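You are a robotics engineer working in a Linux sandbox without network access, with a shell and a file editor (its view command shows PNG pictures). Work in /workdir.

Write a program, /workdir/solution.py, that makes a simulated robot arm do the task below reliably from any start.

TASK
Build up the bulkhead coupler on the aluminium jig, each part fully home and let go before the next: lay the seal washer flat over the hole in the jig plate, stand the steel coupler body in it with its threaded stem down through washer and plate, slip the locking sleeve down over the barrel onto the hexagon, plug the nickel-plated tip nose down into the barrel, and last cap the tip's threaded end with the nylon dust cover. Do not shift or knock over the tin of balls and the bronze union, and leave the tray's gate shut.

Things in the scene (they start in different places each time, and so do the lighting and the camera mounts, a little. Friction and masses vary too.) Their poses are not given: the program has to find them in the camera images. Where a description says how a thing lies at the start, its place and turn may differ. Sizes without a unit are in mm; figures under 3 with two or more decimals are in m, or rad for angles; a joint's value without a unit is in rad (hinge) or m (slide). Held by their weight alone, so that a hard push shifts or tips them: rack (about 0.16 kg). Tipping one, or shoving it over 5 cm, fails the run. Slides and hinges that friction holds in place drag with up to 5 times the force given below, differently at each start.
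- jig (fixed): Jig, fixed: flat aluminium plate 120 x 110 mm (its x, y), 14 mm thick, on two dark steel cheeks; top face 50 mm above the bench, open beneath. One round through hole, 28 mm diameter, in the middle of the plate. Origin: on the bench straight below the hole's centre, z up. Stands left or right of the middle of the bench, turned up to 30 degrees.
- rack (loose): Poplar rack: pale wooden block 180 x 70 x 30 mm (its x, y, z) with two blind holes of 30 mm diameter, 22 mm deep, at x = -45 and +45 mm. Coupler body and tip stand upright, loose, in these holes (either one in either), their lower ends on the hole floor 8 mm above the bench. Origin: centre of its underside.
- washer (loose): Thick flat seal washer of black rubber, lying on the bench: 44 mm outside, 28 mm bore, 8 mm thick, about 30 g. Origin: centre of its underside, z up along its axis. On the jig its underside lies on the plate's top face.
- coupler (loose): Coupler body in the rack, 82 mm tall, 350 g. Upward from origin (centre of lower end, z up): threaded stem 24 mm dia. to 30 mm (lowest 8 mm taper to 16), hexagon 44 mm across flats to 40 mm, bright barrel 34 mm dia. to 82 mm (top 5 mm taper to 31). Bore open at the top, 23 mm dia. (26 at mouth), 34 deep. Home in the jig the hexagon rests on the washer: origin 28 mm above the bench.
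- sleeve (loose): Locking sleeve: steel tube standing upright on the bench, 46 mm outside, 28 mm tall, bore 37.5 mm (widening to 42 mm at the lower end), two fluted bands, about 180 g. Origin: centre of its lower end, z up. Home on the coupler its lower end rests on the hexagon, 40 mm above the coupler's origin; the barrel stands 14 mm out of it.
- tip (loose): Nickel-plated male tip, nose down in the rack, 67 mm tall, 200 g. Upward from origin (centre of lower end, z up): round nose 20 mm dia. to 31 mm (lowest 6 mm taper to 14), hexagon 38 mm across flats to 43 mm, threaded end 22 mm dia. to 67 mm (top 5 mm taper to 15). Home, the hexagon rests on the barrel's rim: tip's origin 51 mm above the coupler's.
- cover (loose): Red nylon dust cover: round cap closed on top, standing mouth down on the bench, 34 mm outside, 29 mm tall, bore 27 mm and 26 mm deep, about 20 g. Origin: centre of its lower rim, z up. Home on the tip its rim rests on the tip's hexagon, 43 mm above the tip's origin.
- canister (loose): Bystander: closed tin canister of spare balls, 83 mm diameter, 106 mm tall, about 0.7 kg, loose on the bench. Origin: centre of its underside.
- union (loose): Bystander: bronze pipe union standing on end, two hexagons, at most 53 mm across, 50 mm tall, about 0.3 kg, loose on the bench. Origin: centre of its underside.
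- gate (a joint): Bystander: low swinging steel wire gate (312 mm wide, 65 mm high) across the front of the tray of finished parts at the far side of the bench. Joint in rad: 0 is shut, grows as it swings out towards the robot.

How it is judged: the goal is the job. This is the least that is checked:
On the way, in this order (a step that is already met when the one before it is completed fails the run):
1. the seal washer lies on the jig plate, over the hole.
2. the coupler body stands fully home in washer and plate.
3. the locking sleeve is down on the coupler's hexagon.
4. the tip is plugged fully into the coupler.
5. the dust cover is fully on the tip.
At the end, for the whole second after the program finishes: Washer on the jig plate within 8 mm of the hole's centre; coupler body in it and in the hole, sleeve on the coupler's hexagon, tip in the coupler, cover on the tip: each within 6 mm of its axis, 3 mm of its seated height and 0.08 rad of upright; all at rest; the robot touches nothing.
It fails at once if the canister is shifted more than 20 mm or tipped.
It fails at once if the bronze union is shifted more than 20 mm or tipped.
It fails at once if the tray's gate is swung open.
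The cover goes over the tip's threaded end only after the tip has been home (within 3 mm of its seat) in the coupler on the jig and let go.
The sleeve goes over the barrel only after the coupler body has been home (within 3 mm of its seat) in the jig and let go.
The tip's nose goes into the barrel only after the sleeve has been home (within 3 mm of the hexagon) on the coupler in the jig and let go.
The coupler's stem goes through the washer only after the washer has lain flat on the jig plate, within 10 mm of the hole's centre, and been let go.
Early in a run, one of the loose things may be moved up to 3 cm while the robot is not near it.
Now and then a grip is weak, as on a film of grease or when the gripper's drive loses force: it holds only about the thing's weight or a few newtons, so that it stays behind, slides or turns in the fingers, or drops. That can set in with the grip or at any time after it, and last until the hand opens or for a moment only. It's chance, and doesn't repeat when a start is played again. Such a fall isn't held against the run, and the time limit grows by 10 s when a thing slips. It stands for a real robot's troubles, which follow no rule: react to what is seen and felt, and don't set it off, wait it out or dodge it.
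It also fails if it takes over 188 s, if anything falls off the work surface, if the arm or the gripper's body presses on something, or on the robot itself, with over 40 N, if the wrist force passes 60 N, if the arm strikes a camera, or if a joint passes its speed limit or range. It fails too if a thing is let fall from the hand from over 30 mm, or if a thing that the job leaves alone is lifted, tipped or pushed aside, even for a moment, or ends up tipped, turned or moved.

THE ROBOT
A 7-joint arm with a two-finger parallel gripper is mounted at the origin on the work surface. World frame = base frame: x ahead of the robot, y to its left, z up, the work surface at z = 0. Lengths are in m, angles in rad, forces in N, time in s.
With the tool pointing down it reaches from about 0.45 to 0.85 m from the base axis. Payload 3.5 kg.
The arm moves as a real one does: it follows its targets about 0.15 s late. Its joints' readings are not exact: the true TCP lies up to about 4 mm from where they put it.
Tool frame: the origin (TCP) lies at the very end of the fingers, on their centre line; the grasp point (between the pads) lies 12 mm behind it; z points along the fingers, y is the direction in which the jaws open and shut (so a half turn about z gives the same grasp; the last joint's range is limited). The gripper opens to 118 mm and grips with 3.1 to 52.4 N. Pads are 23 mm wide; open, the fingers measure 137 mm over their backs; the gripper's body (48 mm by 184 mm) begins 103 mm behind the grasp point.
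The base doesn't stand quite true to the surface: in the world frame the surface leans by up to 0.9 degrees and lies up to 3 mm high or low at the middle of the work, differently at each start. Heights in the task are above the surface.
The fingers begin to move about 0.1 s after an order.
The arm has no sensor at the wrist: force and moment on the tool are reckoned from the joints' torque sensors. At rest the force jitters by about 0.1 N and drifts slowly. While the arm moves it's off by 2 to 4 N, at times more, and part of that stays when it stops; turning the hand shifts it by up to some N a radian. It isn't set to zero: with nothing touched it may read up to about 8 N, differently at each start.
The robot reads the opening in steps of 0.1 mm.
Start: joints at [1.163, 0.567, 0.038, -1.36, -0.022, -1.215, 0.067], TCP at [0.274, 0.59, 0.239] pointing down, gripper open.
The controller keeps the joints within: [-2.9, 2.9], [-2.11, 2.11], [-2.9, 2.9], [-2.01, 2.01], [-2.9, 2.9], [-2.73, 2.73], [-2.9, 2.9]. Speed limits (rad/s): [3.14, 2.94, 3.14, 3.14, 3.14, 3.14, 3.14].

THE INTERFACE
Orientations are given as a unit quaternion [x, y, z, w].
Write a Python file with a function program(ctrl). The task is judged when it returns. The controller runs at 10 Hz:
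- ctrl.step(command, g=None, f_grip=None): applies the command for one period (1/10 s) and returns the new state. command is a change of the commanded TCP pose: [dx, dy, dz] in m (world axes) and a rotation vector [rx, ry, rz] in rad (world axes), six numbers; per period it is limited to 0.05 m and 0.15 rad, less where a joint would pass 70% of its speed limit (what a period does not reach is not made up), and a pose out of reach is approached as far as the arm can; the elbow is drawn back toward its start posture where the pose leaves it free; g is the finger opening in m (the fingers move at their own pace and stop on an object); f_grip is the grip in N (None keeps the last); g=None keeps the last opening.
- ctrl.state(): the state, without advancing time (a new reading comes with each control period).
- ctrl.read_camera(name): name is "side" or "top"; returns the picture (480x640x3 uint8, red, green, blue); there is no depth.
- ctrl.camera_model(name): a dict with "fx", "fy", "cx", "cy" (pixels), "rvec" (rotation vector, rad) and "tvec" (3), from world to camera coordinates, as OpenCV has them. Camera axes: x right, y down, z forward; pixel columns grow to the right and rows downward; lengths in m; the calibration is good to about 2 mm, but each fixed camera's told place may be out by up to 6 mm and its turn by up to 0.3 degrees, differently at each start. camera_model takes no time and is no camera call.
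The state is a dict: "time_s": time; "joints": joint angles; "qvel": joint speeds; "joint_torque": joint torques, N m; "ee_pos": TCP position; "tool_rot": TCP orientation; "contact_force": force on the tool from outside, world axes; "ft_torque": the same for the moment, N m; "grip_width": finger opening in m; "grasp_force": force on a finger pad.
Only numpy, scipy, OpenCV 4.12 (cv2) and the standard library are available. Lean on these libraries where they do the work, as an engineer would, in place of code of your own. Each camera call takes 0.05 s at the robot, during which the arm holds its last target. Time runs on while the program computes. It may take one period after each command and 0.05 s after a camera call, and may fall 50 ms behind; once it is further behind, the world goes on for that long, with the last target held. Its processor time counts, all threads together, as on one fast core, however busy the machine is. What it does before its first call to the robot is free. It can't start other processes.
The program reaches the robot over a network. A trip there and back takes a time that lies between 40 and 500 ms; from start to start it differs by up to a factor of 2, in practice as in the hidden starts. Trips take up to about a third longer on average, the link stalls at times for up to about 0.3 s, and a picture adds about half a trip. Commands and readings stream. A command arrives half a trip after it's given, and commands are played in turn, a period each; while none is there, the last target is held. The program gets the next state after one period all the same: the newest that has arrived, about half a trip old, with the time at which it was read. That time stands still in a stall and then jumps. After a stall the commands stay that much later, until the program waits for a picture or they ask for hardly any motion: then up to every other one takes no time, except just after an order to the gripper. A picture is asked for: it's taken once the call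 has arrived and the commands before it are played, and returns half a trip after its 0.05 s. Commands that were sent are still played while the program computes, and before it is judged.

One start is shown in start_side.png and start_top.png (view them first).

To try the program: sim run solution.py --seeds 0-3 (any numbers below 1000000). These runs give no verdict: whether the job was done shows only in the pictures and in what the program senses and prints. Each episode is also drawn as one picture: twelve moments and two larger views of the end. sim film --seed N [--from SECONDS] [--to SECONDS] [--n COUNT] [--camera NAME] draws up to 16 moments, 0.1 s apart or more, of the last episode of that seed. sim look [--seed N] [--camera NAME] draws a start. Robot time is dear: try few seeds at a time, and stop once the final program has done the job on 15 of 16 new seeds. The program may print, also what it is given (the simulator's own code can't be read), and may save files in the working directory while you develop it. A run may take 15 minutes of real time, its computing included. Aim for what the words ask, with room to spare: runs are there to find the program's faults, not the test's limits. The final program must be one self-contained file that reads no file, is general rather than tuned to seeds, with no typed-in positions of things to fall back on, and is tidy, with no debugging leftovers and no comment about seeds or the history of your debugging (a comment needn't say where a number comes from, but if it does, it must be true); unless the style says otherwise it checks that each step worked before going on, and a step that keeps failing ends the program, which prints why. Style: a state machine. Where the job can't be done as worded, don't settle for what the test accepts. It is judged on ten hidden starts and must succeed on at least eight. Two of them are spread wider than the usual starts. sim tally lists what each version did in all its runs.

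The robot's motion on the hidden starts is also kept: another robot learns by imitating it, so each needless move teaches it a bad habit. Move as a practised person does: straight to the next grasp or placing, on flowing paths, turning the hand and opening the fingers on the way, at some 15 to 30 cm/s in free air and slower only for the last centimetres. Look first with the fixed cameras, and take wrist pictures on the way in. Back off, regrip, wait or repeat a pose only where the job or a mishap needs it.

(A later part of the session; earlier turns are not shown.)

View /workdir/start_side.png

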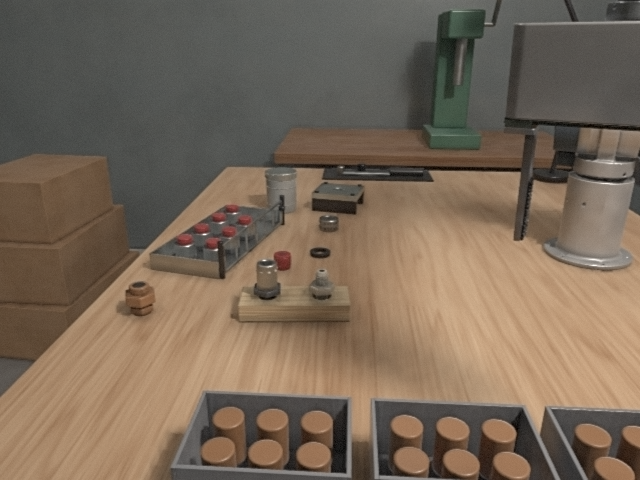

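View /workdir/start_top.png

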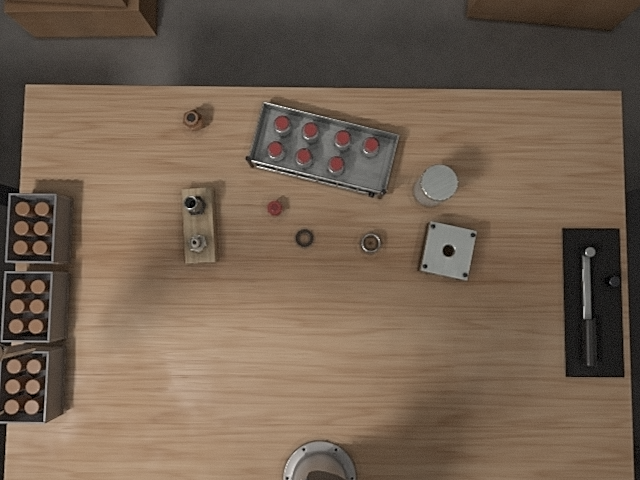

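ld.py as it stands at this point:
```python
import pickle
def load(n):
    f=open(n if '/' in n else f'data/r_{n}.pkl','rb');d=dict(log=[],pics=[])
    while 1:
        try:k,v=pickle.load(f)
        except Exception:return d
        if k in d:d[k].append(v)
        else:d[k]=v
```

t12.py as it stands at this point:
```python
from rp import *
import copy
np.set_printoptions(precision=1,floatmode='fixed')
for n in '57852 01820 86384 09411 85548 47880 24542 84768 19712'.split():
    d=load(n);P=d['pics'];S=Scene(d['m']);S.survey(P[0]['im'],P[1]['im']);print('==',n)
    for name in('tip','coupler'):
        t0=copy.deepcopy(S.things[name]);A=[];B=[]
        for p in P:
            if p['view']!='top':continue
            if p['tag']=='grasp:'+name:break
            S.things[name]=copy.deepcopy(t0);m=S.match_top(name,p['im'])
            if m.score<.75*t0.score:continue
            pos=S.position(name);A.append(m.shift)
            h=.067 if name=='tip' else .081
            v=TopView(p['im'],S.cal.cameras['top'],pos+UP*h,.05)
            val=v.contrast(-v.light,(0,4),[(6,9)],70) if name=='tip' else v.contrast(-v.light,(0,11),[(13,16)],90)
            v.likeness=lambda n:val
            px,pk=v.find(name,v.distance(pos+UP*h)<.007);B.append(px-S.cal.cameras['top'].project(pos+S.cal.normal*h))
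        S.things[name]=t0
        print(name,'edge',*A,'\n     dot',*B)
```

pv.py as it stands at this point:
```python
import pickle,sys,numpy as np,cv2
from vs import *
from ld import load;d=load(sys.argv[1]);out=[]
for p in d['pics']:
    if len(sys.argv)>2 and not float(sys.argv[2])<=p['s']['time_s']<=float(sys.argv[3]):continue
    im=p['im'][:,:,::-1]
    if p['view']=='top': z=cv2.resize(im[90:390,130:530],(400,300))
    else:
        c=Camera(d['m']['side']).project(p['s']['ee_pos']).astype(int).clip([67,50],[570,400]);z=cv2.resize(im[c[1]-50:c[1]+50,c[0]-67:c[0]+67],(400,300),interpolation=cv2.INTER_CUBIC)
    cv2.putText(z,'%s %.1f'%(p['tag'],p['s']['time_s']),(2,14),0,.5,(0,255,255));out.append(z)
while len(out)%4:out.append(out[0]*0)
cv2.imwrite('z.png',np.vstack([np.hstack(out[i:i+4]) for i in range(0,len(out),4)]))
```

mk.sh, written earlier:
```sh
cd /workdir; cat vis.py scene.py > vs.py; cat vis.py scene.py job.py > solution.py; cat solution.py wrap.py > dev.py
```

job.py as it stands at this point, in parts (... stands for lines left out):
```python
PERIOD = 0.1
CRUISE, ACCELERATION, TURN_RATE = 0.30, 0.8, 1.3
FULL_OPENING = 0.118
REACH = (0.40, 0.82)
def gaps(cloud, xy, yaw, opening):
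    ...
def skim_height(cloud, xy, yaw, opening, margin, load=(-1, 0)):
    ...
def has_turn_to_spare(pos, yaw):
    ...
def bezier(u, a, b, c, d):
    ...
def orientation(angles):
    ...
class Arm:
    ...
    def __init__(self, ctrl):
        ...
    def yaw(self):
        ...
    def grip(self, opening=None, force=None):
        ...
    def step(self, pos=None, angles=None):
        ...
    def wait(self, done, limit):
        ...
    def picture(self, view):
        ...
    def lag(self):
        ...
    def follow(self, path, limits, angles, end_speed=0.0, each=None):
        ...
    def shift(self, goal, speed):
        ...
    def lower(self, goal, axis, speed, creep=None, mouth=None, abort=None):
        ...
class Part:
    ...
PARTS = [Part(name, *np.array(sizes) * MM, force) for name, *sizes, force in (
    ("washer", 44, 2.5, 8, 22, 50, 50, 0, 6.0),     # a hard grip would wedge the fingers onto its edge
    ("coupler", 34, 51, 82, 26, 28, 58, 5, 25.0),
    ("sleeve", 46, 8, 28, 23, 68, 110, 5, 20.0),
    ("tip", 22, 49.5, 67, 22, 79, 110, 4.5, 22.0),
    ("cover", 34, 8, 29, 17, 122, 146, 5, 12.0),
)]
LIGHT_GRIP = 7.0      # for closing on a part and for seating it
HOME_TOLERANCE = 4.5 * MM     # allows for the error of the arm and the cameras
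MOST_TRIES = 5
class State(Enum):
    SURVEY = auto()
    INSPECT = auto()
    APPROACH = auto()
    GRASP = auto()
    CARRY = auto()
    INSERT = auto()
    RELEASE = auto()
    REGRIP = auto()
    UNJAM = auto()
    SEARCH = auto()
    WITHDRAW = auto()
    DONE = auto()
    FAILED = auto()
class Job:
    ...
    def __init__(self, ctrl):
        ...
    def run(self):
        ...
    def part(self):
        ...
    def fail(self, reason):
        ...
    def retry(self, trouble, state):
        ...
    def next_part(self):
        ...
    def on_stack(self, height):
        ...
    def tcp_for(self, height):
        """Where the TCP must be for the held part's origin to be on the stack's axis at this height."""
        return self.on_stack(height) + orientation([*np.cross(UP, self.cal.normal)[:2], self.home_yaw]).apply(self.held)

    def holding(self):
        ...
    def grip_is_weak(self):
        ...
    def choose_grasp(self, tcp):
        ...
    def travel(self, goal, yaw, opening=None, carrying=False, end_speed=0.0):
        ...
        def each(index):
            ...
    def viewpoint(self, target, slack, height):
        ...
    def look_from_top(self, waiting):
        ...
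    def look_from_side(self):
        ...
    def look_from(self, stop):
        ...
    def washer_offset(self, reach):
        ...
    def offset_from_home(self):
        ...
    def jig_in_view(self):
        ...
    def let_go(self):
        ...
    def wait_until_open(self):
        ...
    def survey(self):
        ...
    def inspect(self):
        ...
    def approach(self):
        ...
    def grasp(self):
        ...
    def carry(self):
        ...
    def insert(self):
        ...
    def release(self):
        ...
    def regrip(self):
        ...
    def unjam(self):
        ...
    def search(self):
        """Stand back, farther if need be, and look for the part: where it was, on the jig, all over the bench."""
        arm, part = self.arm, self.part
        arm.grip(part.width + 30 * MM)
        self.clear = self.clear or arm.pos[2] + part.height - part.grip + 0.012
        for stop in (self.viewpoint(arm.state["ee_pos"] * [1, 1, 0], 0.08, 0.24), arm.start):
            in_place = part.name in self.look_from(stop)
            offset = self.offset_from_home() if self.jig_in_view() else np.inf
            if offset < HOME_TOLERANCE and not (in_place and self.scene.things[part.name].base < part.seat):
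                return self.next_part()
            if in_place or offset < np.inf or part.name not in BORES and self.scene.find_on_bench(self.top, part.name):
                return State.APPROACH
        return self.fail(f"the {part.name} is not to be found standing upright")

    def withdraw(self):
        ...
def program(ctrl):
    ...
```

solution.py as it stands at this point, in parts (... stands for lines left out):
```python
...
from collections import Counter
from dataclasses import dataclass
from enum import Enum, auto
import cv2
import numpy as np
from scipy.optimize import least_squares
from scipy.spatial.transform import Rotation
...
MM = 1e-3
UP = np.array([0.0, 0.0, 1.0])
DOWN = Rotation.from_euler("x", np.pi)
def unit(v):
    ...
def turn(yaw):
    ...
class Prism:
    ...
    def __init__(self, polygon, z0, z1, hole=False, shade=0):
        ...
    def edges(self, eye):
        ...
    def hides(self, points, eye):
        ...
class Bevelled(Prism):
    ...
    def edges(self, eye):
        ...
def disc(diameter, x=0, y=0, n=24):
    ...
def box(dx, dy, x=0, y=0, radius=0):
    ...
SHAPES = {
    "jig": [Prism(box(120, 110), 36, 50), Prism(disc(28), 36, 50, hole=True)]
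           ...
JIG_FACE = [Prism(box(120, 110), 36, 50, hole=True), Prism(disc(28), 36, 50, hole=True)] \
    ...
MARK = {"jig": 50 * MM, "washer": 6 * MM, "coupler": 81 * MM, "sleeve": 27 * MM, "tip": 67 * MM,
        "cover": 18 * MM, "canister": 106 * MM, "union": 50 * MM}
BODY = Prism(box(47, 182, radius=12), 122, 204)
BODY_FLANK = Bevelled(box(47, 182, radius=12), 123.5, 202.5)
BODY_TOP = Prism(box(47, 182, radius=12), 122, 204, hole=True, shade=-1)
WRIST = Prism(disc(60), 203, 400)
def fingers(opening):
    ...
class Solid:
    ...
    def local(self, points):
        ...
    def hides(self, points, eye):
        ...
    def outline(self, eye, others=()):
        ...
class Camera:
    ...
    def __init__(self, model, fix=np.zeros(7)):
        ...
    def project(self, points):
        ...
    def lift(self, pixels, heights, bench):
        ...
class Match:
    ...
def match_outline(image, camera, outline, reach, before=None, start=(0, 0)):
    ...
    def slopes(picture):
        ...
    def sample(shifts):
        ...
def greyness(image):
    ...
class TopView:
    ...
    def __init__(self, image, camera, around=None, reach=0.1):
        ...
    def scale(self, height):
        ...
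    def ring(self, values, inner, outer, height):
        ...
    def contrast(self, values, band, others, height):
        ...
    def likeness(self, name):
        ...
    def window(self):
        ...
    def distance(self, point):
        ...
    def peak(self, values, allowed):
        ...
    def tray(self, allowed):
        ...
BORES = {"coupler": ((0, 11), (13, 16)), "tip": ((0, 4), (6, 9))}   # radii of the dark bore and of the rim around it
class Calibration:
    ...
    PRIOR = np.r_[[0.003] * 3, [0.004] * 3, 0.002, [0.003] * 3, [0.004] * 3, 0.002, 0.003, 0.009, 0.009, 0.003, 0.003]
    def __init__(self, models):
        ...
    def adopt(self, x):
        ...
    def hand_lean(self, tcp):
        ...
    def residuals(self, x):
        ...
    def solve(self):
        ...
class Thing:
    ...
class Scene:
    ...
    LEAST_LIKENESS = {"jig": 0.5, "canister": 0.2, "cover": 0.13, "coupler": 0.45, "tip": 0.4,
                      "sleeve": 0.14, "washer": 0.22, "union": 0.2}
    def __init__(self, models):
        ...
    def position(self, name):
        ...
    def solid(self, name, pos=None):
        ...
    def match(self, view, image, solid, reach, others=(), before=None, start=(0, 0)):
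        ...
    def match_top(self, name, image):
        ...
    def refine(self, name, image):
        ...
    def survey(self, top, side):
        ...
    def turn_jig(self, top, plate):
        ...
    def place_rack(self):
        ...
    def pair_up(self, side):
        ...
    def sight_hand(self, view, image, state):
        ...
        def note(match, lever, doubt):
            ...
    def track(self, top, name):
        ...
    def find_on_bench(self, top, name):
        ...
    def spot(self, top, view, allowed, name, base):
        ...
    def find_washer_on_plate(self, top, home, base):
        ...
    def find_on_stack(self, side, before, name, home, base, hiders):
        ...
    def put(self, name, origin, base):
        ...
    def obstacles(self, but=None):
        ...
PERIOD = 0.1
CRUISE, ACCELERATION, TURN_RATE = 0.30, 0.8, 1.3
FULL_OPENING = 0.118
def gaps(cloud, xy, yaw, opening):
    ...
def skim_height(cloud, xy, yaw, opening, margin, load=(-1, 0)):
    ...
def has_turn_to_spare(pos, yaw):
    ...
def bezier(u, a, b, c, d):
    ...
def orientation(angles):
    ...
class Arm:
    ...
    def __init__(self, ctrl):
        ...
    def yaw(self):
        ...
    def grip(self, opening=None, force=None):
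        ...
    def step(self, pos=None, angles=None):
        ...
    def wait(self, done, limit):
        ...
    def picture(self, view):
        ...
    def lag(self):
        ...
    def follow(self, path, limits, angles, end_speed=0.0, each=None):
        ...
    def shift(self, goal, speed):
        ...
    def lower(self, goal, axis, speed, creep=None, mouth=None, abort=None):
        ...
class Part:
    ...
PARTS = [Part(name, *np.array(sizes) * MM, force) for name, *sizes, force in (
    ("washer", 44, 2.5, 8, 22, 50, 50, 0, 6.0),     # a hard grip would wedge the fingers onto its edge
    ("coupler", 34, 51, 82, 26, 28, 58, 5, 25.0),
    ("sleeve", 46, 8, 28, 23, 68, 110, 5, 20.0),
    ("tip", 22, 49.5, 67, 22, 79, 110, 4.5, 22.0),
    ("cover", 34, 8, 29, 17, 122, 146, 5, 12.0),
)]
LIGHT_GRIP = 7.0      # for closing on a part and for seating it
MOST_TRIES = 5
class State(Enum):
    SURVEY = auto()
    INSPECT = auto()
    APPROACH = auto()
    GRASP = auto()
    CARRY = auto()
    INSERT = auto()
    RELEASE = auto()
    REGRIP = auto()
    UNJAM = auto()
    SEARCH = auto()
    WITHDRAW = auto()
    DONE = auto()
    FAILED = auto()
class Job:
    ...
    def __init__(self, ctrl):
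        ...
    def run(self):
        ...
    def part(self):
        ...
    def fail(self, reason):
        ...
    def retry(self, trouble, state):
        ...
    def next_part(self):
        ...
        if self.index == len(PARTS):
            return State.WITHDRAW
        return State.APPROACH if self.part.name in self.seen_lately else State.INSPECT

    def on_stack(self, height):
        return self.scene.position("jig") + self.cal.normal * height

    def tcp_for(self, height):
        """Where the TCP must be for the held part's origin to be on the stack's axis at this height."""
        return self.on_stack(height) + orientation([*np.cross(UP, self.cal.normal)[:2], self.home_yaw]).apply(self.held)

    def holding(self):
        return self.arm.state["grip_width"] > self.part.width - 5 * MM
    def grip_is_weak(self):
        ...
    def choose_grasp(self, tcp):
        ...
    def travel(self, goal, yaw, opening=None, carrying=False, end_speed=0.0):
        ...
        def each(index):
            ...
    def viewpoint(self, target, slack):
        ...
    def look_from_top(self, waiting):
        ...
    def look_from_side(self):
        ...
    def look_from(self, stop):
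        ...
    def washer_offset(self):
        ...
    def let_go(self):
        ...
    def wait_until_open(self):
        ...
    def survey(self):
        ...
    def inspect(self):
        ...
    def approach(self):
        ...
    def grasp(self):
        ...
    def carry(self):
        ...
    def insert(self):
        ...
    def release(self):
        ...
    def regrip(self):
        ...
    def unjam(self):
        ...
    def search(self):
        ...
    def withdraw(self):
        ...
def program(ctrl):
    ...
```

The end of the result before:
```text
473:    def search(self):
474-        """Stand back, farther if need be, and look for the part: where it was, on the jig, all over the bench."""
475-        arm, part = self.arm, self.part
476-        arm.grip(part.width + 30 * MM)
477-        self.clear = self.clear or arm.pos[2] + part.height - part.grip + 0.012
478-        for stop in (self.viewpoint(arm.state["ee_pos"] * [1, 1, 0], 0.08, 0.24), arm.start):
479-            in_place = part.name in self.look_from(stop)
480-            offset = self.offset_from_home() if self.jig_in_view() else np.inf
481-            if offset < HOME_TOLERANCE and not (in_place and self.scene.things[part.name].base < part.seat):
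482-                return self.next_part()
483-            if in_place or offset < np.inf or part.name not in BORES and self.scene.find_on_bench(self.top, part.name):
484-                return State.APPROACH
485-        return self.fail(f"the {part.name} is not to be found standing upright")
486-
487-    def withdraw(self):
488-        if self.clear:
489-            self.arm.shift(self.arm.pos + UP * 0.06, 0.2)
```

```bash
cd /workdir && python3 - <<'P'
j=open('job.py').read()
a=j.index('            in_place = part.name');b=j.index('        return self.fail(f"the {part.name} is not to be found')
j=j[:a]+'''            seen = self.look_from(stop)
            if part.name in seen and self.scene.things[part.name].base < PARTS[0].seat:
                return State.APPROACH
            offset = self.offset_from_home() if self.jig_in_view() else np.inf
            if offset < HOME_TOLERANCE:
                return self.next_part()
            if offset < np.inf or (part.name not in BORES and self.scene.find_on_bench(self.top, part.name)):
                return State.APPROACH
'''+j[b:]
j=j.replace("self.scene.things[part.name].base < PARTS[0].seat","not self.on_jig(part.name)")
j=j.replace('''    def tcp_for(self''','''    def on_jig(self, name):
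        return np.linalg.norm((self.scene.position(name) - self.on_stack(0))[:2]) < 0.055

    def tcp_for(self''')
open('job.py','w').write(j)
P
sh mk.sh; cat > t12.py <<'P'
import sys,time,numpy as np
from solution import *
from ld import load
for n in sys.argv[1:]:
    d=load(n);P=d['pics'];S=Scene(d['m']);S.survey(P[0]['im'],P[1]['im'])
    def at(p):
        S.cal.adopt(p['x']);S.things={k:Thing(**t) for k,t in p['things'].items()}
    stack=lambda h:S.position('jig')+S.cal.normal*h
    sd=[p for p in P[2:] if p['view']=='top'];ss=[p for p in P[2:] if p['view']=='side'];out=[];o=[]
    for p in sd:
        at(p);o.append(f"{p['tag'][0]}{S.match_top('jig',p['im']).score/S.things['jig'].score:.2f}")
    for i,part in enumerate(PARTS[1:4],1):
        g=[k for k,p in enumerate(sd) if p['tag']=='grasp:'+part.name];r=[k for k,p in enumerate(sd) if p['tag']=='release:'+part.name]
        if not g or not r or r[-1]+1>=len(sd):continue
        p=sd[r[-1]+1];at(p)
        out.append(round(S.find_on_stack(p['im'],ss[r[-1]+1]['im'],sd[g[-1]]['im'],part.name,stack(part.seat),part.seat,part.mouth-part.seat,[q.name for q in PARTS[:i]])*1000))
    print(n,*o,out)
P
python3 t12.py $(ls -t data | grep ^r_ | head -14 | grep -oP '\d+'); awk 'length>120{print FILENAME": "FNR": "length}' solution.py; python3 -m pyflakes solution.py
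```

```text
57668 i1.00 g1.01 r0.36 g0.95 r0.39 g0.97 r0.36 g0.96 r0.50 g0.95 r0.48 [0, 0, 0]
37480 i1.02 g1.02 r0.63 g0.98 r0.62 g0.96 r0.59 g0.95 r0.70 g0.96 r0.73 [0, 0, 0]
83329 i1.02 g1.02 r0.30 g0.98 r0.46 g0.99 r0.46 g0.97 r0.37 g0.96 r0.30 [0, 0, 0]
39444 i1.02 g1.01 r0.57 g0.96 r0.61 g0.96 r0.61 g0.94 r0.62 g0.94 r0.62 [0, 0, 0]
30368 i0.99 g0.96 r0.63 g0.92 r0.66 g0.87 r0.67 g0.87 r0.74 g0.93 g0.91 r0.73 [0, 0, 0]
79726 i1.01 g1.01 r0.38 g0.93 r0.49 g0.87 r0.50 g0.93 r0.64 g0.85 g0.84 r0.67 [0, 0, 0]
95624 i0.88 g1.01 r0.62 g0.96 r0.61 g0.95 r0.62 g0.94 r0.72 g0.77 r0.71 [0, 0, 0]
17048 i1.00 g1.00 r0.33 g0.95 r0.37 g0.95 r0.35 g0.96 r0.36 g0.95 r0.35 [0, 0, 0]
60890 i0.96 g0.97 r0.38 g0.94 r0.42 g0.94 r0.49 g0.95 s0.95 g0.95 r0.61 g0.92 r0.59 [0, 0, 0]
29680 i1.01 g1.01 r0.44 g0.96 r0.51 g0.96 r0.49 g0.94 r0.66 g0.93 r0.54 [0, 0, 0]
85548 i0.93 g0.93 r0.57 g0.95 r0.59 g0.86 r0.58 g0.91 r0.59 g0.85 r0.59 [0, 0, 0]
71824 i0.47 g0.85 r0.51 g0.96 r0.60 g0.98 r0.59 g0.95 r0.64 g0.97 r0.64 [0, 0, 0]
24542 i1.01 g1.00 r0.39 g0.91 r0.41 g0.95 r0.43 g0.94 r0.55 g0.91 r0.54 [0, 0, 0]
19712 i0.98 g0.98 r0.57 g0.91 r0.61 g0.92 r0.60 g0.89 r0.69 g0.95 r0.70 [0, 0, 0]
solution.py: 275: 122
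solution.py: 493: 124
solution.py: 652: 124
solution.py: 830: 123
solution.py: 847: 128
solution.py: 929: 126
```

```bash
cd /workdir && for n in 275 493 652 830 847 929; do sed -n ${n}p solution.py; done
```

```text
            return self.contrast(grey, (0, 17), [(30, 40)], h) + self.contrast(dark, (0, 10), [(13, 17)], h).clip(max=0.5)
                pads = self.match(view, image, Solid(fingers(state["grip_width"]), tcp, rot), 1, hiders, before, body.shift)
        speeds[1:] = np.minimum(speeds[1:], TURN_RATE * lengths / (np.linalg.norm(np.diff(angles, axis=0), axis=1) + 1e-12))
        angles = arm.angles + bezier(u, 0, 0, 1, 1)[:, None] * (np.r_[np.cross(UP, self.cal.normal)[:2], yaw] - arm.angles)
        limits = np.minimum(CRUISE, 0.07 + 4 * np.linalg.norm(path - goal, axis=1)) if end_speed else np.full(len(path), CRUISE)
        if not all(has_turn_to_spare(self.scene.position(name), self.home_yaw) for name in ["jig"] + [p.name for p in PARTS]):
```

```bash
cd /workdir && python3 - <<'P'
def sub(f,a,b):
    t=open(f).read();assert t.count(a)==1,(t.count(a),a);open(f,'w').write(t.replace(a,b))
sub('vis.py','''(0, 17), [(30, 40)], h) + self.contrast(dark''','''(0, 17), [(30, 40)], h) \\
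                + self.contrast(dark''')
sub('scene.py','''                pads = self.match(view, image, Solid(fingers(state["grip_width"]), tcp, rot), 1, hiders, before, body.shift)
''','''                jaws = Solid(fingers(state["grip_width"]), tcp, rot)
                pads = self.match(view, image, jaws, 1, hiders, before, body.shift)
''')
sub('job.py','''        speeds[1:] = np.minimum(speeds[1:], TURN_RATE * lengths / (np.linalg.norm(np.diff(angles, axis=0), axis=1) + 1e-12))
''','''        turns = np.linalg.norm(np.diff(angles, axis=0), axis=1) + 1e-12
        speeds[1:] = np.minimum(speeds[1:], TURN_RATE * lengths / turns)
''')
sub('job.py','(np.r_[np.cross(UP, self.cal.normal)[:2], yaw] - arm.angles)','(self.square_to_bench(yaw) - arm.angles)')
sub('job.py','orientation([*np.cross(UP, self.cal.normal)[:2], self.home_yaw])','orientation(self.square_to_bench(self.home_yaw))')
sub('job.py','''    def tcp_for(self''','''    def square_to_bench(self, yaw):
        return np.r_[np.cross(UP, self.cal.normal)[:2], yaw]

    def tcp_for(self''')
sub('job.py','''        limits = np.minimum(CRUISE, 0.07 + 4 * np.linalg.norm(path - goal, axis=1)) if end_speed else np.full(len(path), CRUISE)
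''','''        limits = np.minimum(CRUISE, (end_speed or CRUISE) + 4 * np.linalg.norm(path - goal, axis=1))
''')
sub('job.py','''        if not all(has_turn_to_spare(self.scene.position(name), self.home_yaw) for name in ["jig"] + [p.name for p in PARTS]):
''','''        places = [self.scene.position(name) for name in ["jig"] + [part.name for part in PARTS]]
        if not all(has_turn_to_spare(place, self.home_yaw) for place in places):
''')
P
cat > faults.py <<'P'

# ---- test harness: provokes mishaps to exercise the recovery states
_prog=program
def _once(cond):
    done=set()
    def f(s):
        k=(cond,s.part.name)
        if k in done: return False
        done.add(k); return True
    return f
_first=_once('c');_first2=_once('r')
_carry,_insert=Job.carry,Job.insert
def carry(s):
    n=s.part.name
    if _first(s):
        f=FAULT.get(n)
        if f and f[0]=='off': s.held[0]+=f[1]*MM
        if f and f[0]=='drop':
            a=s.arm;a.shift(a.pos+UP*0.012,0.1)
            c=s.scene.obstacles(but=n)
            ds=[turn(t)[:,0]*0.06 for t in np.arange(8)*np.pi/4]
            d=max(ds,key=lambda d:min(gaps(c,(a.pos+d*k)[:2],a.yaw,0.07)[0].min() for k in(.5,1)))
            a.shift(a.pos+d,0.1);a.wait(lambda:False,0.4);a.grip(0.07);a.wait(lambda:False,0.6)
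            return s.retry('slipped (test)',State.SEARCH)
    return _carry(s)
def insert(s):
    f=FAULT.get(s.part.name)
    if _first2(s) and f and f[0]=='early':
        s.arm.grip(force=7.);s.arm.lower(s.tcp_for(s.part.seat+f[1]*MM),s.cal.normal,0.05,creep=MM)
        s.felt_home=False;return State.RELEASE
    return _insert(s)
Job.carry,Job.insert=carry,insert
P
sh mk.sh
(cat dev.py; echo "FAULT={'washer':('off',7),'sleeve':('off',7),'tip':('early',10),'cover':('drop',)}"; cat faults.py) > fa.py
(cat dev.py; echo "FAULT={'washer':('drop',),'coupler':('off',9),'sleeve':('early',12),'tip':('off',-7),'cover':('early',10)}"; cat faults.py) > fb.py
sim run fa.py --seeds 20; sim run fb.py --seeds 21
```

```text
seed 20: ran (62.67 s, 0.42 s of it while the program computed)
  peaks (forces smoothed over 0.04 s; joint_speed as a share of its limit): {'wrist_N': 45.75, 'joint_speed': 0.51}
  printed:
    log 11848
    12.9 s: washer is not over the hole
    45.9 s: tip was not felt to be home
    52.4 s: cover slipped (test)
    Assembly finished.
seed 20 drawn, picture: /workdir/pics/film_43_20.png
1 run
seed 21: ran (61.5 s, 0.53 s of it while the program computed)
  peaks (forces smoothed over 0.04 s; joint_speed as a share of its limit): {'wrist_N': 19.37, 'joint_speed': 0.27}
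  printed:
    log 16646
    8.6 s: washer slipped (test)
    24.6 s: coupler is caught on the rim
    27.1 s: coupler was not felt to be home
    35.6 s: sleeve was not felt to be home
    45.4 s: tip is caught on the rim
    46.7 s: tip is caught on the rim
    48.9 s: tip was not felt to be home
    56.0 s: cover was not felt to be home
    Stopped: the cover is not to be found standing upright.
seed 21 drawn, picture: /workdir/pics/film_44_21.png
1 run
```

View /workdir/pics/film_43_20.png

View /workdir/pics/film_44_21.png

```bash
cd /workdir && cat pk.py show.py; python3 pk.py 11848 16646
```

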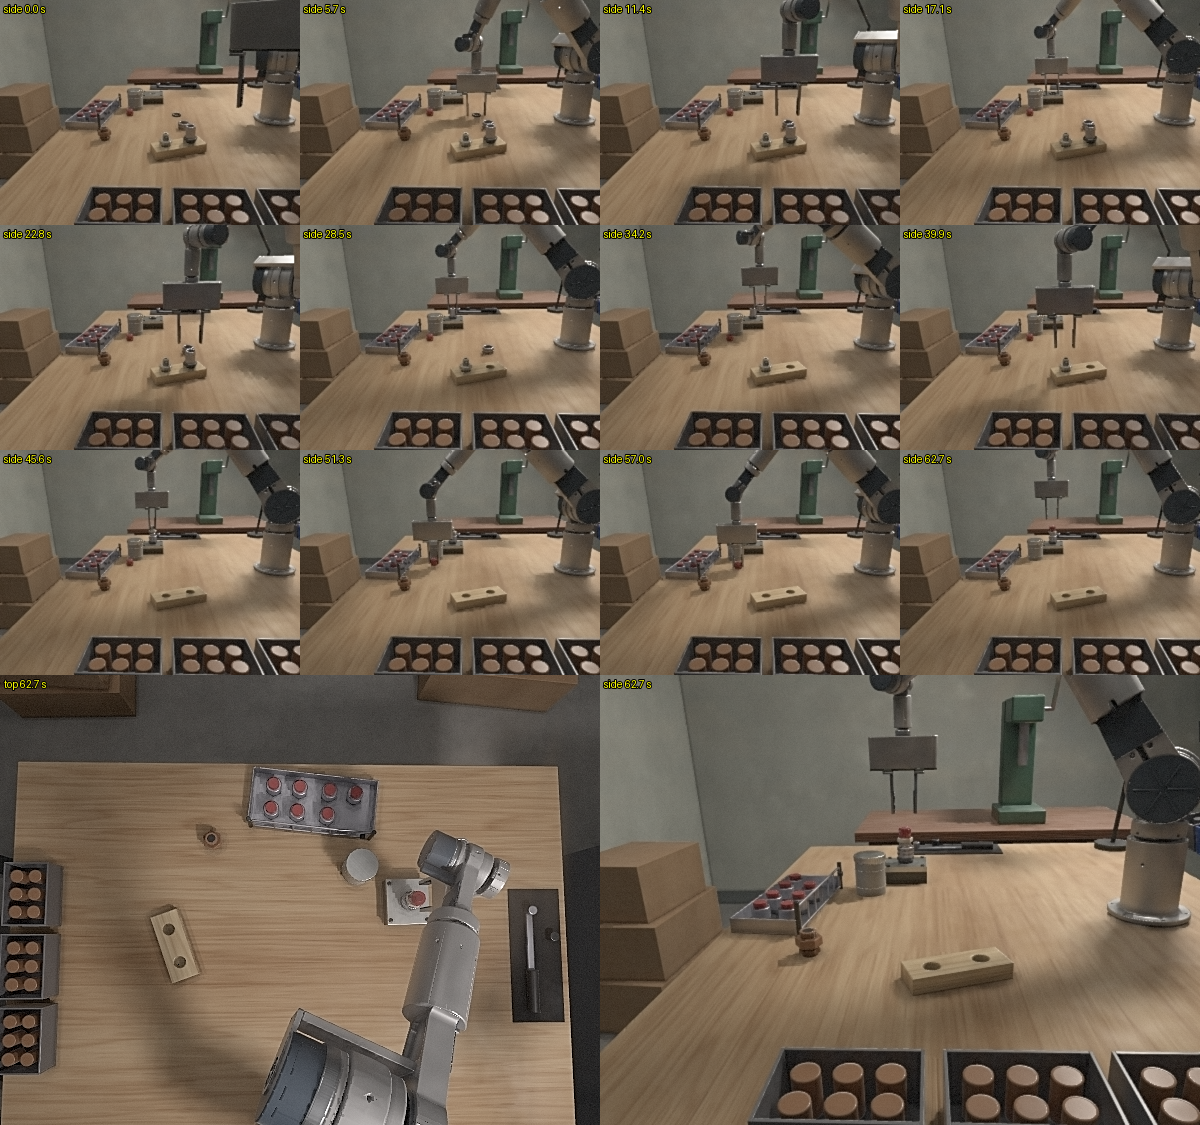

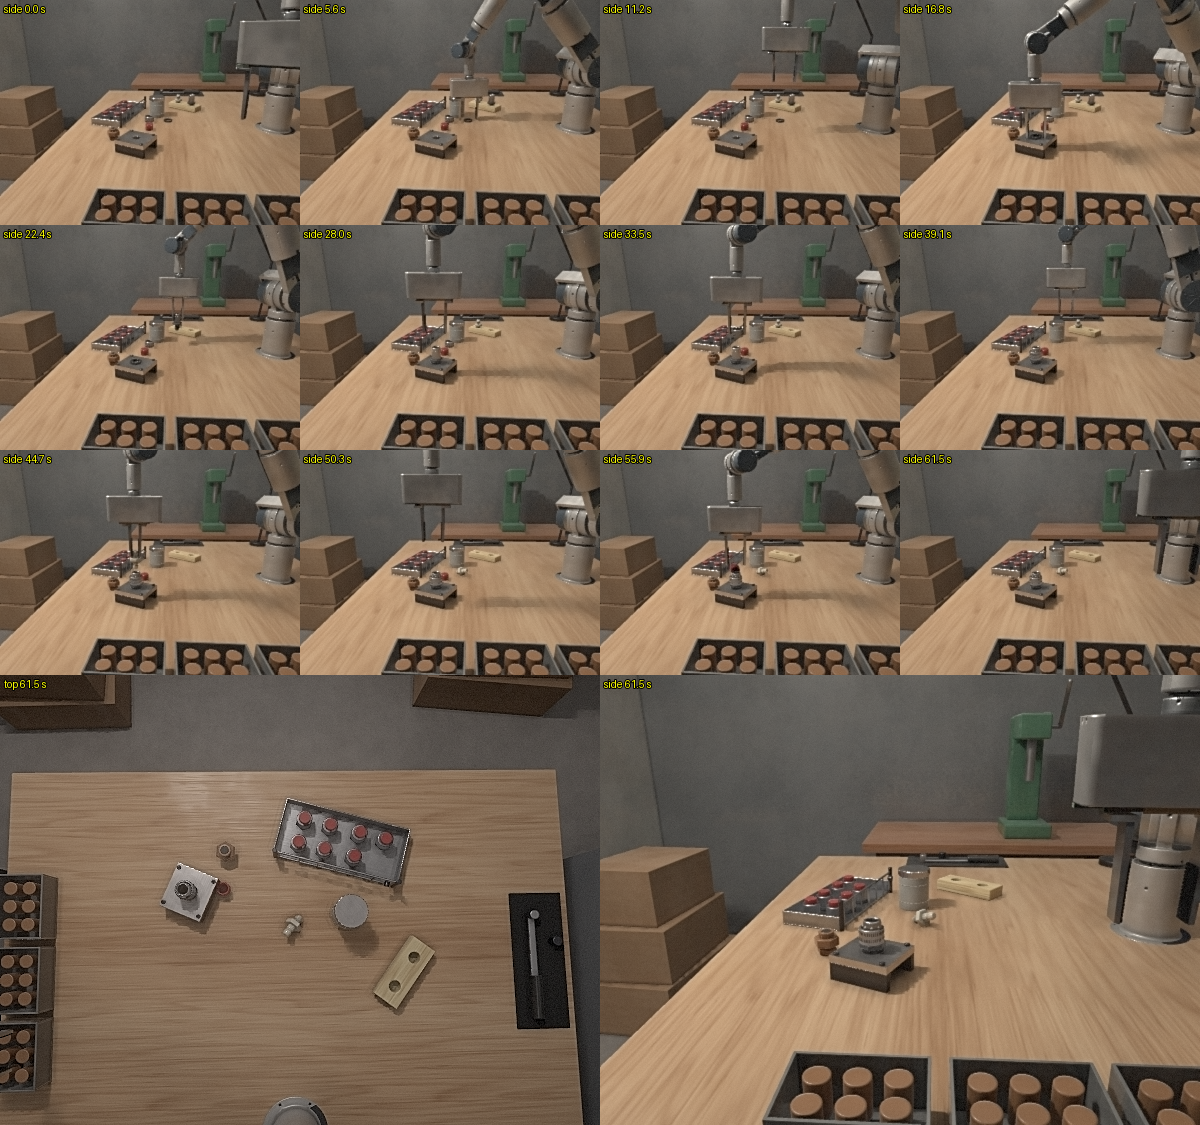

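```text
import sys,numpy as np
from ld import load
for n in sys.argv[1:]:
    d=load(n);L=d['log'];F=np.array([l['contact_force'] for l in L]);F0=np.median(F,0);m=np.linalg.norm(F-F0,axis=1);o={}
    for l,v in zip(L,m):
        if v>12:o[l['tag']]=max(o.get(l['tag'],(0,0)),(round(v),round(l['time_s'],1)))
    print(n,{k:(int(a),float(b)) for k,(a,b) in o.items()})
import pickle,sys,numpy as np
np.set_printoptions(precision=1,suppress=True,linewidth=200,floatmode='fixed')
from ld import load;d=load(sys.argv[1]);a,b=float(sys.argv[2]),float(sys.argv[3])
for i,l in enumerate(d['log']):
    for p in d['pics']:
        if p['i']==i and a<=l['time_s']<=b:print('   pic',p['view'],round(p['s']['time_s'],2),p['s']['ee_pos']*1000,round(p['s']['grip_width']*1000,1))
    if a<=l['time_s']<=b:print('%.2f'%l['time_s'],l['tag'],l['cmd']*1000,(l['ee_pos']-l['cmd'])*1000,l['contact_force'],'%.1f %.1f'%(l['grip_width']*1000,l['grasp_force']),l['k'] or '','cpu%.2f'%l['cpu'] if l['cpu']>.05 else '')
11848 {'insert:washer': (14, 8.4), 'approach:coupler': (44, 20.2), 'carry:washer': (14, 17.4), 'release:washer': (44, 20.1), 'insert:coupler': (15, 28.7), 'release:coupler': (14, 28.8), 'release:sleeve': (13, 36.8), 'insert:cover': (14, 60.2), 'release:cover': (14, 60.3)}
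16646 {'insert:washer': (12, 16.4), 'insert:coupler': (14, 24.6), 'unjam:coupler': (14, 24.7), 'insert:tip': (14, 48.3), 'unjam:tip': (21, 46.8), 'release:tip': (18, 48.4)}
```

```bash
cd /workdir && python3 show.py 11848 7.6 9.2; echo; python3 show.py 11848 15.8 20.8
```

```bash
cd /workdir && python3 show.py 16646 24.0 27.2; echo;  python3 show.py 16646 44.6 49; python3 pv.py 16646 40 52
```

View /workdir/z.png

```text
7.68 insert:washer [ 563.5 -291.3   69.9] [-5.6  9.9 18.7] [ 0.5 -2.1  0.0] 43.2 6.0 {'g': np.float64(0.033999999999999996), 'f_grip': 6.0} 
7.78 insert:washer [ 563.6 -291.3   63.2] [-2.5  3.9 19.5] [ 0.6 -1.1  1.2] 43.2 6.0  
7.88 insert:washer [ 563.6 -291.3   59.9] [-1.2  2.6 15.0] [ 0.9 -1.1  0.6] 43.2 6.0  
7.98 insert:washer [ 563.7 -291.4   58.2] [ 2.6  0.7 10.7] [ 1.3 -1.7  0.4] 43.2 6.0  
8.08 insert:washer [ 563.7 -291.4   57.0] [2.9 0.2 6.8] [ 1.1 -1.1  0.6] 43.2 6.0  
8.19 insert:washer [ 563.7 -291.4   56.9] [1.2 0.2 2.2] [ 1.4 -0.9  0.7] 43.2 6.0  
8.27 insert:washer [ 563.7 -291.4   56.9] [ 0.7  0.0 -0.1] [ 1.6 -0.2 10.9] 43.4 6.0  
8.38 insert:washer [ 563.7 -291.4   57.9] [ 0.7 -0.2 -2.4] [ 0.6  0.1 14.1] 43.5 8.7  
8.49 release:washer [ 563.7 -291.4   57.9] [ 0.7 -0.2 -2.4] [ 0.9 -0.5  9.7] 43.5 7.0 {'g': np.float64(0.062), 'f_grip': None} 
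   pic top 8.67 [ 561.8 -291.7   55.6] 49.1
   pic side 8.84 [ 561.6 -292.0   55.7] 61.5
8.93 approach:coupler [ 563.7 -291.4   61.8] [-2.2 -0.6 -6.1] [-7.0 -0.3 11.0] 61.9 5.3  cpu0.09
9.05 approach:coupler [ 563.7 -291.4   73.0] [ -1.9  -0.6 -17.2] [ 0.6 -2.9  0.7] 62.0 0.1  
9.14 approach:coupler [ 562.4 -286.7   81.5] [  0.9  -4.6 -23.8] [ 0.4 -2.4 -0.9] 62.0 0.0  

15.81 approach:washer [ 565.2 -290.8   74.5] [-6.8 10.5 29.7] [ 1.7 -1.5  1.6] 73.9 0.0  
15.90 approach:washer [ 565.3 -290.8   68.0] [-3.8  3.8 24.0] [ 0.3 -2.3  1.8] 73.9 0.0  
16.00 approach:washer [ 565.3 -290.8   64.8] [-1.1  1.3 16.5] [ 1.0 -2.3  1.3] 73.9 0.0  
16.11 approach:washer [ 565.4 -290.8   63.2] [ 2.5 -0.3 10.8] [ 1.0 -1.4  1.2] 73.9 0.0  
16.21 approach:washer [ 565.4 -290.9   62.0] [ 3.2 -0.6  7.2] [ 1.7 -1.6  0.4] 73.9 0.0  
16.31 approach:washer [ 565.4 -290.9   60.8] [ 1.9 -0.2  5.0] [ 1.3 -1.5  0.1] 73.9 0.0  
16.40 approach:washer [ 565.4 -290.9   59.6] [ 1.3 -0.1  4.3] [ 1.1 -2.0  0.6] 73.9 0.0  
16.51 approach:washer [ 565.4 -290.9   58.4] [ 0.9 -0.0  3.7] [ 0.9 -1.9  1.2] 73.9 0.0  
16.62 approach:washer [ 565.4 -290.9   57.2] [0.5 0.0 3.3] [ 1.0 -2.0  1.2] 73.9 0.0  
16.71 approach:washer [ 565.4 -290.9   57.0] [0.4 0.1 2.2] [ 1.0 -1.9  1.0] 73.9 0.0  
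16.81 approach:washer [ 565.4 -290.9   57.0] [0.3 0.1 0.9] [ 1.1 -1.9  0.7] 73.9 0.0  
16.91 grasp:washer [ 565.4 -290.9   57.0] [ 0.1  0.2 -0.0] [ 0.8 -2.2  0.7] 73.9 0.0 {'g': np.float64(0.033999999999999996), 'f_grip': 6.0} 
   pic top 17.09 [ 566.0 -290.8   55.7] 63.0
   pic side 17.27 [ 566.5 -291.0   55.7] 43.6
17.36 carry:washer [ 565.4 -290.9   60.5] [ 1.1 -0.1 -4.8] [ 3.3 -0.8 14.4] 43.6 9.5 {'g': np.float64(0.033999999999999996), 'f_grip': 6.0} cpu0.08
17.46 carry:washer [ 565.4 -290.9   70.2] [  1.1  -0.1 -14.6] [ 3.1 -1.0 11.8] 43.6 9.0  
17.57 carry:washer [ 565.4 -290.9   81.3] [  1.0  -0.3 -24.4] [ 1.3 -1.9 -0.5] 43.4 6.0  
17.67 carry:washer [ 565.1 -291.8   91.4] [ -1.5   1.7 -27.9] [ 1.0 -2.2 -0.5] 43.4 6.0  
17.76 carry:washer [ 564.0 -295.5   92.7] [ -2.4   6.1 -19.5] [ 0.7 -2.1 -0.4] 43.4 6.0  
17.87 carry:washer [ 563.2 -297.8   83.5] [0.2 6.8 2.3] [ 1.3 -2.0  0.2] 43.4 6.0  
17.97 carry:washer [ 563.1 -298.3   75.7] [ 1.1  4.2 15.0] [ 1.3 -2.1  1.1] 43.4 6.0  
18.05 insert:washer [ 563.2 -298.3   68.7] [ 0.2  2.3 21.1] [-0.3 -1.2  0.1] 43.4 6.0 {'g': np.float64(0.033999999999999996), 'f_grip': 6.0} 
18.16 insert:washer [ 563.2 -298.4   62.0] [ 3.0 -0.8 22.0] [ 0.9 -1.7  1.0] 43.4 6.0  
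18.27 insert:washer [ 563.3 -298.4   58.6] [ 2.1 -0.6 15.1] [ 0.6 -2.4  1.1] 43.4 6.0  
18.37 insert:washer [ 563.3 -298.4   57.0] [ 0.9 -0.0  8.5] [ 0.4 -1.6 -0.2] 43.4 6.0  
18.46 insert:washer [ 563.3 -298.4   55.8] [0.5 0.2 5.0] [ 0.4 -2.1  0.5] 43.4 6.0  
18.56 insert:washer [ 563.3 -298.4   55.7] [0.4 0.1 2.5] [ 0.5 -2.0  0.9] 43.4 6.0  
18.68 insert:washer [ 563.3 -298.4   55.7] [0.4 0.1 1.0] [ 0.7 -2.1  1.6] 43.4 6.0  
18.77 release:washer [ 563.3 -298.4   55.7] [0.3 0.1 0.4] [ 0.6 -1.9  1.7] 43.4 6.0 {'g': np.float64(0.062), 'f_grip': None} 
   pic top 18.95 [ 563.1 -298.4   55.7] 45.2
   pic side 19.11 [ 563.2 -298.4   55.7] 45.2
19.22 release:washer [ 563.3 -298.4   55.7] [-0.2 -0.0  0.0] [-10.3   7.3  35.1] 45.2 16.9  cpu0.08
19.32 release:washer [ 563.3 -298.4   55.7] [-0.2 -0.0  0.0] [-11.0   7.3  35.7] 45.2 17.3  
19.43 release:washer [ 563.3 -298.4   55.7] [-0.2 -0.0 -0.0] [-11.0   8.1  41.5] 45.2 20.2  
19.52 release:washer [ 563.3 -298.4   55.7] [-0.2 -0.0  0.0] [-12.4   8.7  41.3] 45.2 20.1  
19.62 release:washer [ 563.3 -298.4   55.7] [-0.2 -0.0  0.0] [-11.0   8.0  41.1] 45.2 19.9  
19.73 release:washer [ 563.3 -298.4   55.7] [-0.2 -0.0  0.0] [-10.4   7.6  41.0] 45.2 19.8  
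19.82 release:washer [ 563.3 -298.4   55.7] [-0.2 -0.0  0.0] [-10.3   7.5  40.7] 45.2 19.6  
19.93 release:washer [ 563.3 -298.4   55.7] [-0.3 -0.0  0.0] [-10.9   7.9  41.2] 45.5 20.0  
20.02 release:washer [ 563.3 -298.4   55.7] [-0.5 -0.0  0.0] [-11.1   7.6  41.2] 45.8 20.1  
20.12 release:washer [ 563.3 -298.4   55.7] [-0.6 -0.0  0.0] [-11.3   7.8  41.4] 46.0 20.1  
20.23 approach:coupler [ 563.3 -298.4   59.7] [-0.6 -0.0 -4.0] [-11.1   7.5  41.4] 46.1 20.1  
20.32 approach:coupler [ 563.3 -298.4   71.0] [ -0.7  -0.0 -15.2] [-11.1   6.8  36.0] 46.3 17.3  
20.43 approach:coupler [ 562.0 -293.5   79.4] [  0.1  -5.1 -23.2] [ 2.2 -2.1  0.7] 53.9 0.0  
20.52 approach:coupler [ 558.0 -278.1   85.9] [  3.7 -19.2 -24.9] [ 1.6 -2.1  0.2] 61.1 0.0  
20.62 approach:coupler [ 551.8 -254.5   91.8] [  9.1 -41.9 -20.9] [ 0.5 -3.5  0.7] 61.9 0.0 {'g': np.float64(0.064), 'f_grip': None} 
20.72 approach:coupler [ 544.3 -226.1   96.9] [ 16.2 -60.6 -15.7] [ 0.7 -4.9 -0.1] 62.0 0.0
```

```text
24.07 insert:coupler [614.0 254.2 112.2] [1.7 2.8 8.3] [-5.1 -0.3 -3.6] 33.8 7.0  
24.18 insert:coupler [614.0 254.2 110.2] [0.8 1.0 5.7] [-4.8 -0.1 -3.8] 33.8 7.0  
24.28 insert:coupler [614.0 254.2 108.2] [0.6 0.3 5.0] [-4.4 -0.3 -4.2] 33.8 7.0  
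24.38 insert:coupler [614.0 254.2 106.2] [0.4 0.1 4.6] [-4.7  0.2 -4.3] 33.8 7.0  
24.47 insert:coupler [614.0 254.2 103.9] [0.3 0.0 5.0] [-5.7  1.2  7.7] 33.8 7.0  
24.58 insert:coupler [614.0 254.2 109.8] [ 1.4  0.4 -2.4] [-6.5  1.3 13.8] 33.9 7.0  
24.68 unjam:coupler [614.0 254.2 112.4] [ 1.2  0.6 -6.9] [-5.9  1.8 13.5] 33.8 7.0  
24.78 unjam:coupler [614.0 254.2 117.2] [  1.0   0.6 -11.4] [-5.0 -0.3 -3.1] 33.8 7.0  
24.88 unjam:coupler [614.0 254.2 119.8] [  1.4   0.4 -12.2] [-4.1 -0.2 -5.3] 33.8 7.0  
24.98 unjam:coupler [614.0 256.5 118.6] [ 0.6 -2.3 -7.2] [-4.9 -0.4 -4.5] 33.8 7.0  
25.08 unjam:coupler [614.1 258.8 117.4] [-0.2 -4.9 -1.2] [-4.4 -0.9 -4.4] 33.8 7.0  
25.18 insert:coupler [614.0 258.7 112.4] [-0.5 -4.1  5.4] [-4.1 -0.9 -4.0] 33.8 7.0 {'g': np.float64(0.024), 'f_grip': 7.0} 
25.28 insert:coupler [614.0 258.7 109.9] [-1.0 -1.9  7.3] [-4.8 -1.3 -4.0] 33.8 7.0  
25.38 insert:coupler [614.0 258.7 107.9] [-1.2 -0.3  8.7] [-4.9 -1.2 -4.2] 33.8 7.0  
25.48 insert:coupler [614.0 258.7 105.9] [ 1.1  1.1 10.1] [-4.2 -1.5 -3.7] 33.8 7.0  
25.58 insert:coupler [614.0 258.7 103.9] [1.5 1.0 9.3] [-4.5 -1.4 -3.7] 33.8 7.0  
25.68 insert:coupler [614.0 258.7 101.9] [0.8 0.5 7.7] [-4.4 -0.9 -3.7] 33.8 7.0  
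25.77 insert:coupler [614.0 258.7  99.2] [0.5 0.4 7.3] [-4.7 -1.0 -4.4] 33.8 7.0  
25.87 insert:coupler [614.0 258.6  95.1] [0.4 0.3 9.1] [-5.0 -0.6 -3.8] 33.8 7.0  
25.98 insert:coupler [613.9 258.6  88.9] [ 0.4  0.3 12.3] [-5.1 -0.5 -3.4] 33.8 7.0  
26.08 insert:coupler [613.9 258.6  83.0] [ 0.4  0.3 14.8] [-4.6 -0.7 -3.4] 33.8 7.0  
26.17 insert:coupler [613.9 258.5  80.0] [ 0.5  0.6 13.7] [-4.9  0.7 -2.4] 33.8 7.0  
26.27 insert:coupler [613.9 258.5  78.5] [0.4 0.9 8.8] [-4.6  0.4 -3.6] 33.8 7.0  
26.38 insert:coupler [613.9 258.5  77.4] [0.1 0.7 4.9] [-3.9  0.6 -2.9] 33.8 7.0  
26.46 insert:coupler [613.9 258.5  77.4] [0.1 0.5 2.5] [-4.2  0.2 -3.2] 33.8 7.0  
26.58 insert:coupler [613.9 258.5  77.4] [0.2 0.5 0.8] [-4.4  0.6 -2.7] 33.8 7.0  
26.68 release:coupler [613.9 258.5  77.4] [0.2 0.4 0.1] [-4.6  0.9 -3.0] 33.8 7.0 {'g': np.float64(0.052000000000000005), 'f_grip': None} 

44.63 insert:tip [614.4 269.9 164.4] [-1.5 -3.3 15.5] [-4.9 -0.9 -2.7] 21.5 7.0  
44.72 insert:tip [614.4 269.9 164.4] [ 1.0 -0.6 11.1] [-3.5 -0.7 -2.7] 21.5 7.0  
44.83 insert:tip [614.4 269.9 162.4] [2.3 1.2 7.5] [-3.8 -0.7 -2.0] 21.5 7.0  
44.93 insert:tip [614.4 269.9 160.4] [1.1 1.2 6.0] [-3.7 -1.2 -2.2] 21.5 7.0  
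45.03 insert:tip [614.4 269.9 158.4] [0.7 1.6 6.2] [-3.5 -1.0 -1.8] 21.5 7.0  
45.13 insert:tip [614.4 269.9 156.4] [0.3 1.9 6.0] [-3.8 -1.6 -2.0] 21.5 7.0  
45.23 insert:tip [614.4 269.9 154.1] [0.0 2.1 6.0] [-3.6 -2.3 -1.9] 21.5 7.0  
45.33 insert:tip [614.3 269.8 150.5] [0.7 1.0 8.8] [-5.0 -3.0 10.3] 21.5 7.1  
45.42 insert:tip [614.4 269.9 160.3] [ 1.6  0.3 -2.0] [-4.8 -3.7 13.7] 21.6 7.1  
45.53 unjam:tip [614.4 269.9 162.9] [ 1.6 -0.0 -7.5] [-3.9 -2.3  3.6] 21.6 7.0  
45.62 unjam:tip [614.4 269.9 167.7] [  1.3   0.0 -13.0] [-4.3 -2.3  2.3] 21.6 7.0  
45.73 unjam:tip [614.4 269.9 170.3] [ -1.2  -1.3 -15.3] [-2.5 -2.0 -0.1] 21.5 7.0  
45.83 unjam:tip [614.4 272.2 169.3] [ -1.9  -4.0 -10.3] [-3.2 -0.2 -3.4] 21.5 7.0  
45.92 unjam:tip [614.4 274.4 168.3] [-0.9 -5.6 -3.8] [-4.2 -0.6 -3.4] 21.5 7.0  
46.02 insert:tip [614.4 274.4 163.3] [-0.2 -4.2  4.5] [-4.3 -0.8 -3.0] 21.5 7.0 {'g': np.float64(0.011999999999999999), 'f_grip': 7.0} 
46.13 insert:tip [614.4 274.4 160.8] [ 0.0 -1.6  8.1] [-3.8 -0.7 -2.7] 21.5 7.0  
46.23 insert:tip [614.4 274.4 158.8] [-0.4 -0.3 10.1] [-4.2 -0.6 -2.5] 21.5 7.0  
46.33 insert:tip [614.4 274.4 156.8] [ 0.7  0.9 10.4] [-4.1 -1.2 -2.5] 21.5 7.0  
46.43 insert:tip [614.4 274.4 154.8] [2.2 2.0 9.4] [-3.5 -1.5 -2.1] 21.5 7.0  
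46.53 insert:tip [614.4 274.3 152.8] [1.6 1.8 7.7] [-4.4 -0.9 -2.4] 21.5 7.0  
46.62 insert:tip [614.3 274.3 150.0] [1.2 0.8 7.8] [-4.4 -1.4  7.7] 21.5 7.0  
46.73 insert:tip [614.4 274.4 158.9] [ 1.9  0.2 -1.7] [-5.9 -1.8 13.8] 21.6 7.1  
46.83 unjam:tip [614.4 274.4 161.5] [ 2.3  0.1 -5.4] [-7.5 -2.5 20.3] 21.6 10.2  
46.93 unjam:tip [614.4 274.4 166.3] [  2.3   0.1 -10.2] [-7.4 -2.3 18.8] 21.6 9.8  
47.02 unjam:tip [614.4 274.4 168.9] [  1.0  -0.6 -12.8] [-5.0 -2.9 12.9] 21.5 8.7  
47.13 unjam:tip [614.4 272.1 168.5] [ -0.8   1.0 -11.2] [-4.6 -1.6 -4.0] 21.5 7.1  
47.23 unjam:tip [614.4 267.7 167.7] [-1.7  5.1 -6.9] [-4.5 -1.1 -3.6] 21.6 7.1  
47.33 unjam:tip [614.4 265.4 167.3] [-0.9  7.7 -2.5] [-4.2 -0.5 -2.9] 21.6 7.1  
47.42 insert:tip [614.4 265.4 162.3] [-0.6  7.8  4.7] [-4.5 -0.1 -3.3] 21.6 7.1 {'g': np.float64(0.011999999999999999), 'f_grip': 7.0} 
47.53 insert:tip [614.4 265.4 159.8] [0.5 6.1 8.9] [-4.1 -0.4 -3.1] 21.6 7.1  
47.63 insert:tip [614.4 265.4 159.8] [0.1 3.6 7.4] [-4.5 -0.7 -3.6] 21.6 7.1  
47.73 insert:tip [614.4 265.4 159.8] [0.2 2.6 5.3] [-4.6 -1.0 -2.8] 21.6 7.1  
47.83 insert:tip [614.4 265.4 157.8] [0.4 1.8 6.3] [-4.1 -0.8 -2.4] 21.6 7.1  
47.93 insert:tip [614.4 265.4 155.8] [0.5 0.9 6.8] [-4.3 -1.0 -2.3] 21.6 7.1  
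48.03 insert:tip [614.4 265.4 153.8] [0.4 0.6 6.6] [-4.8 -0.7 -2.4] 21.6 7.1  
48.13 insert:tip [614.3 265.3 151.8] [0.3 0.4 6.0] [-4.6 -1.4 -2.8] 21.6 7.1  
48.23 insert:tip [614.3 265.3 149.0] [0.3 0.1 6.6] [-4.8 -2.0  2.2] 21.6 7.4  
48.33 insert:tip [614.4 265.4 156.6] [ 0.8 -0.6 -1.8] [-7.0 -4.0 13.4] 21.6 9.6  
48.43 release:tip [614.4 265.4 156.6] [ 1.7 -0.7 -2.6] [-6.2 -3.2 17.5] 21.6 13.0 {'g': np.float64(0.04), 'f_grip': None} 
   pic top 48.67 [616.0 264.7 153.7] 35.5
   pic side 48.86 [614.4 263.9 153.8] 39.9
48.97 search:tip [614.4 265.4 160.6] [-0.6 -1.4 -6.9] [-3.5 -1.9 -0.2] 40.0 0.0 {'g': np.float64(0.052), 'f_grip': None} cpu0.07
```

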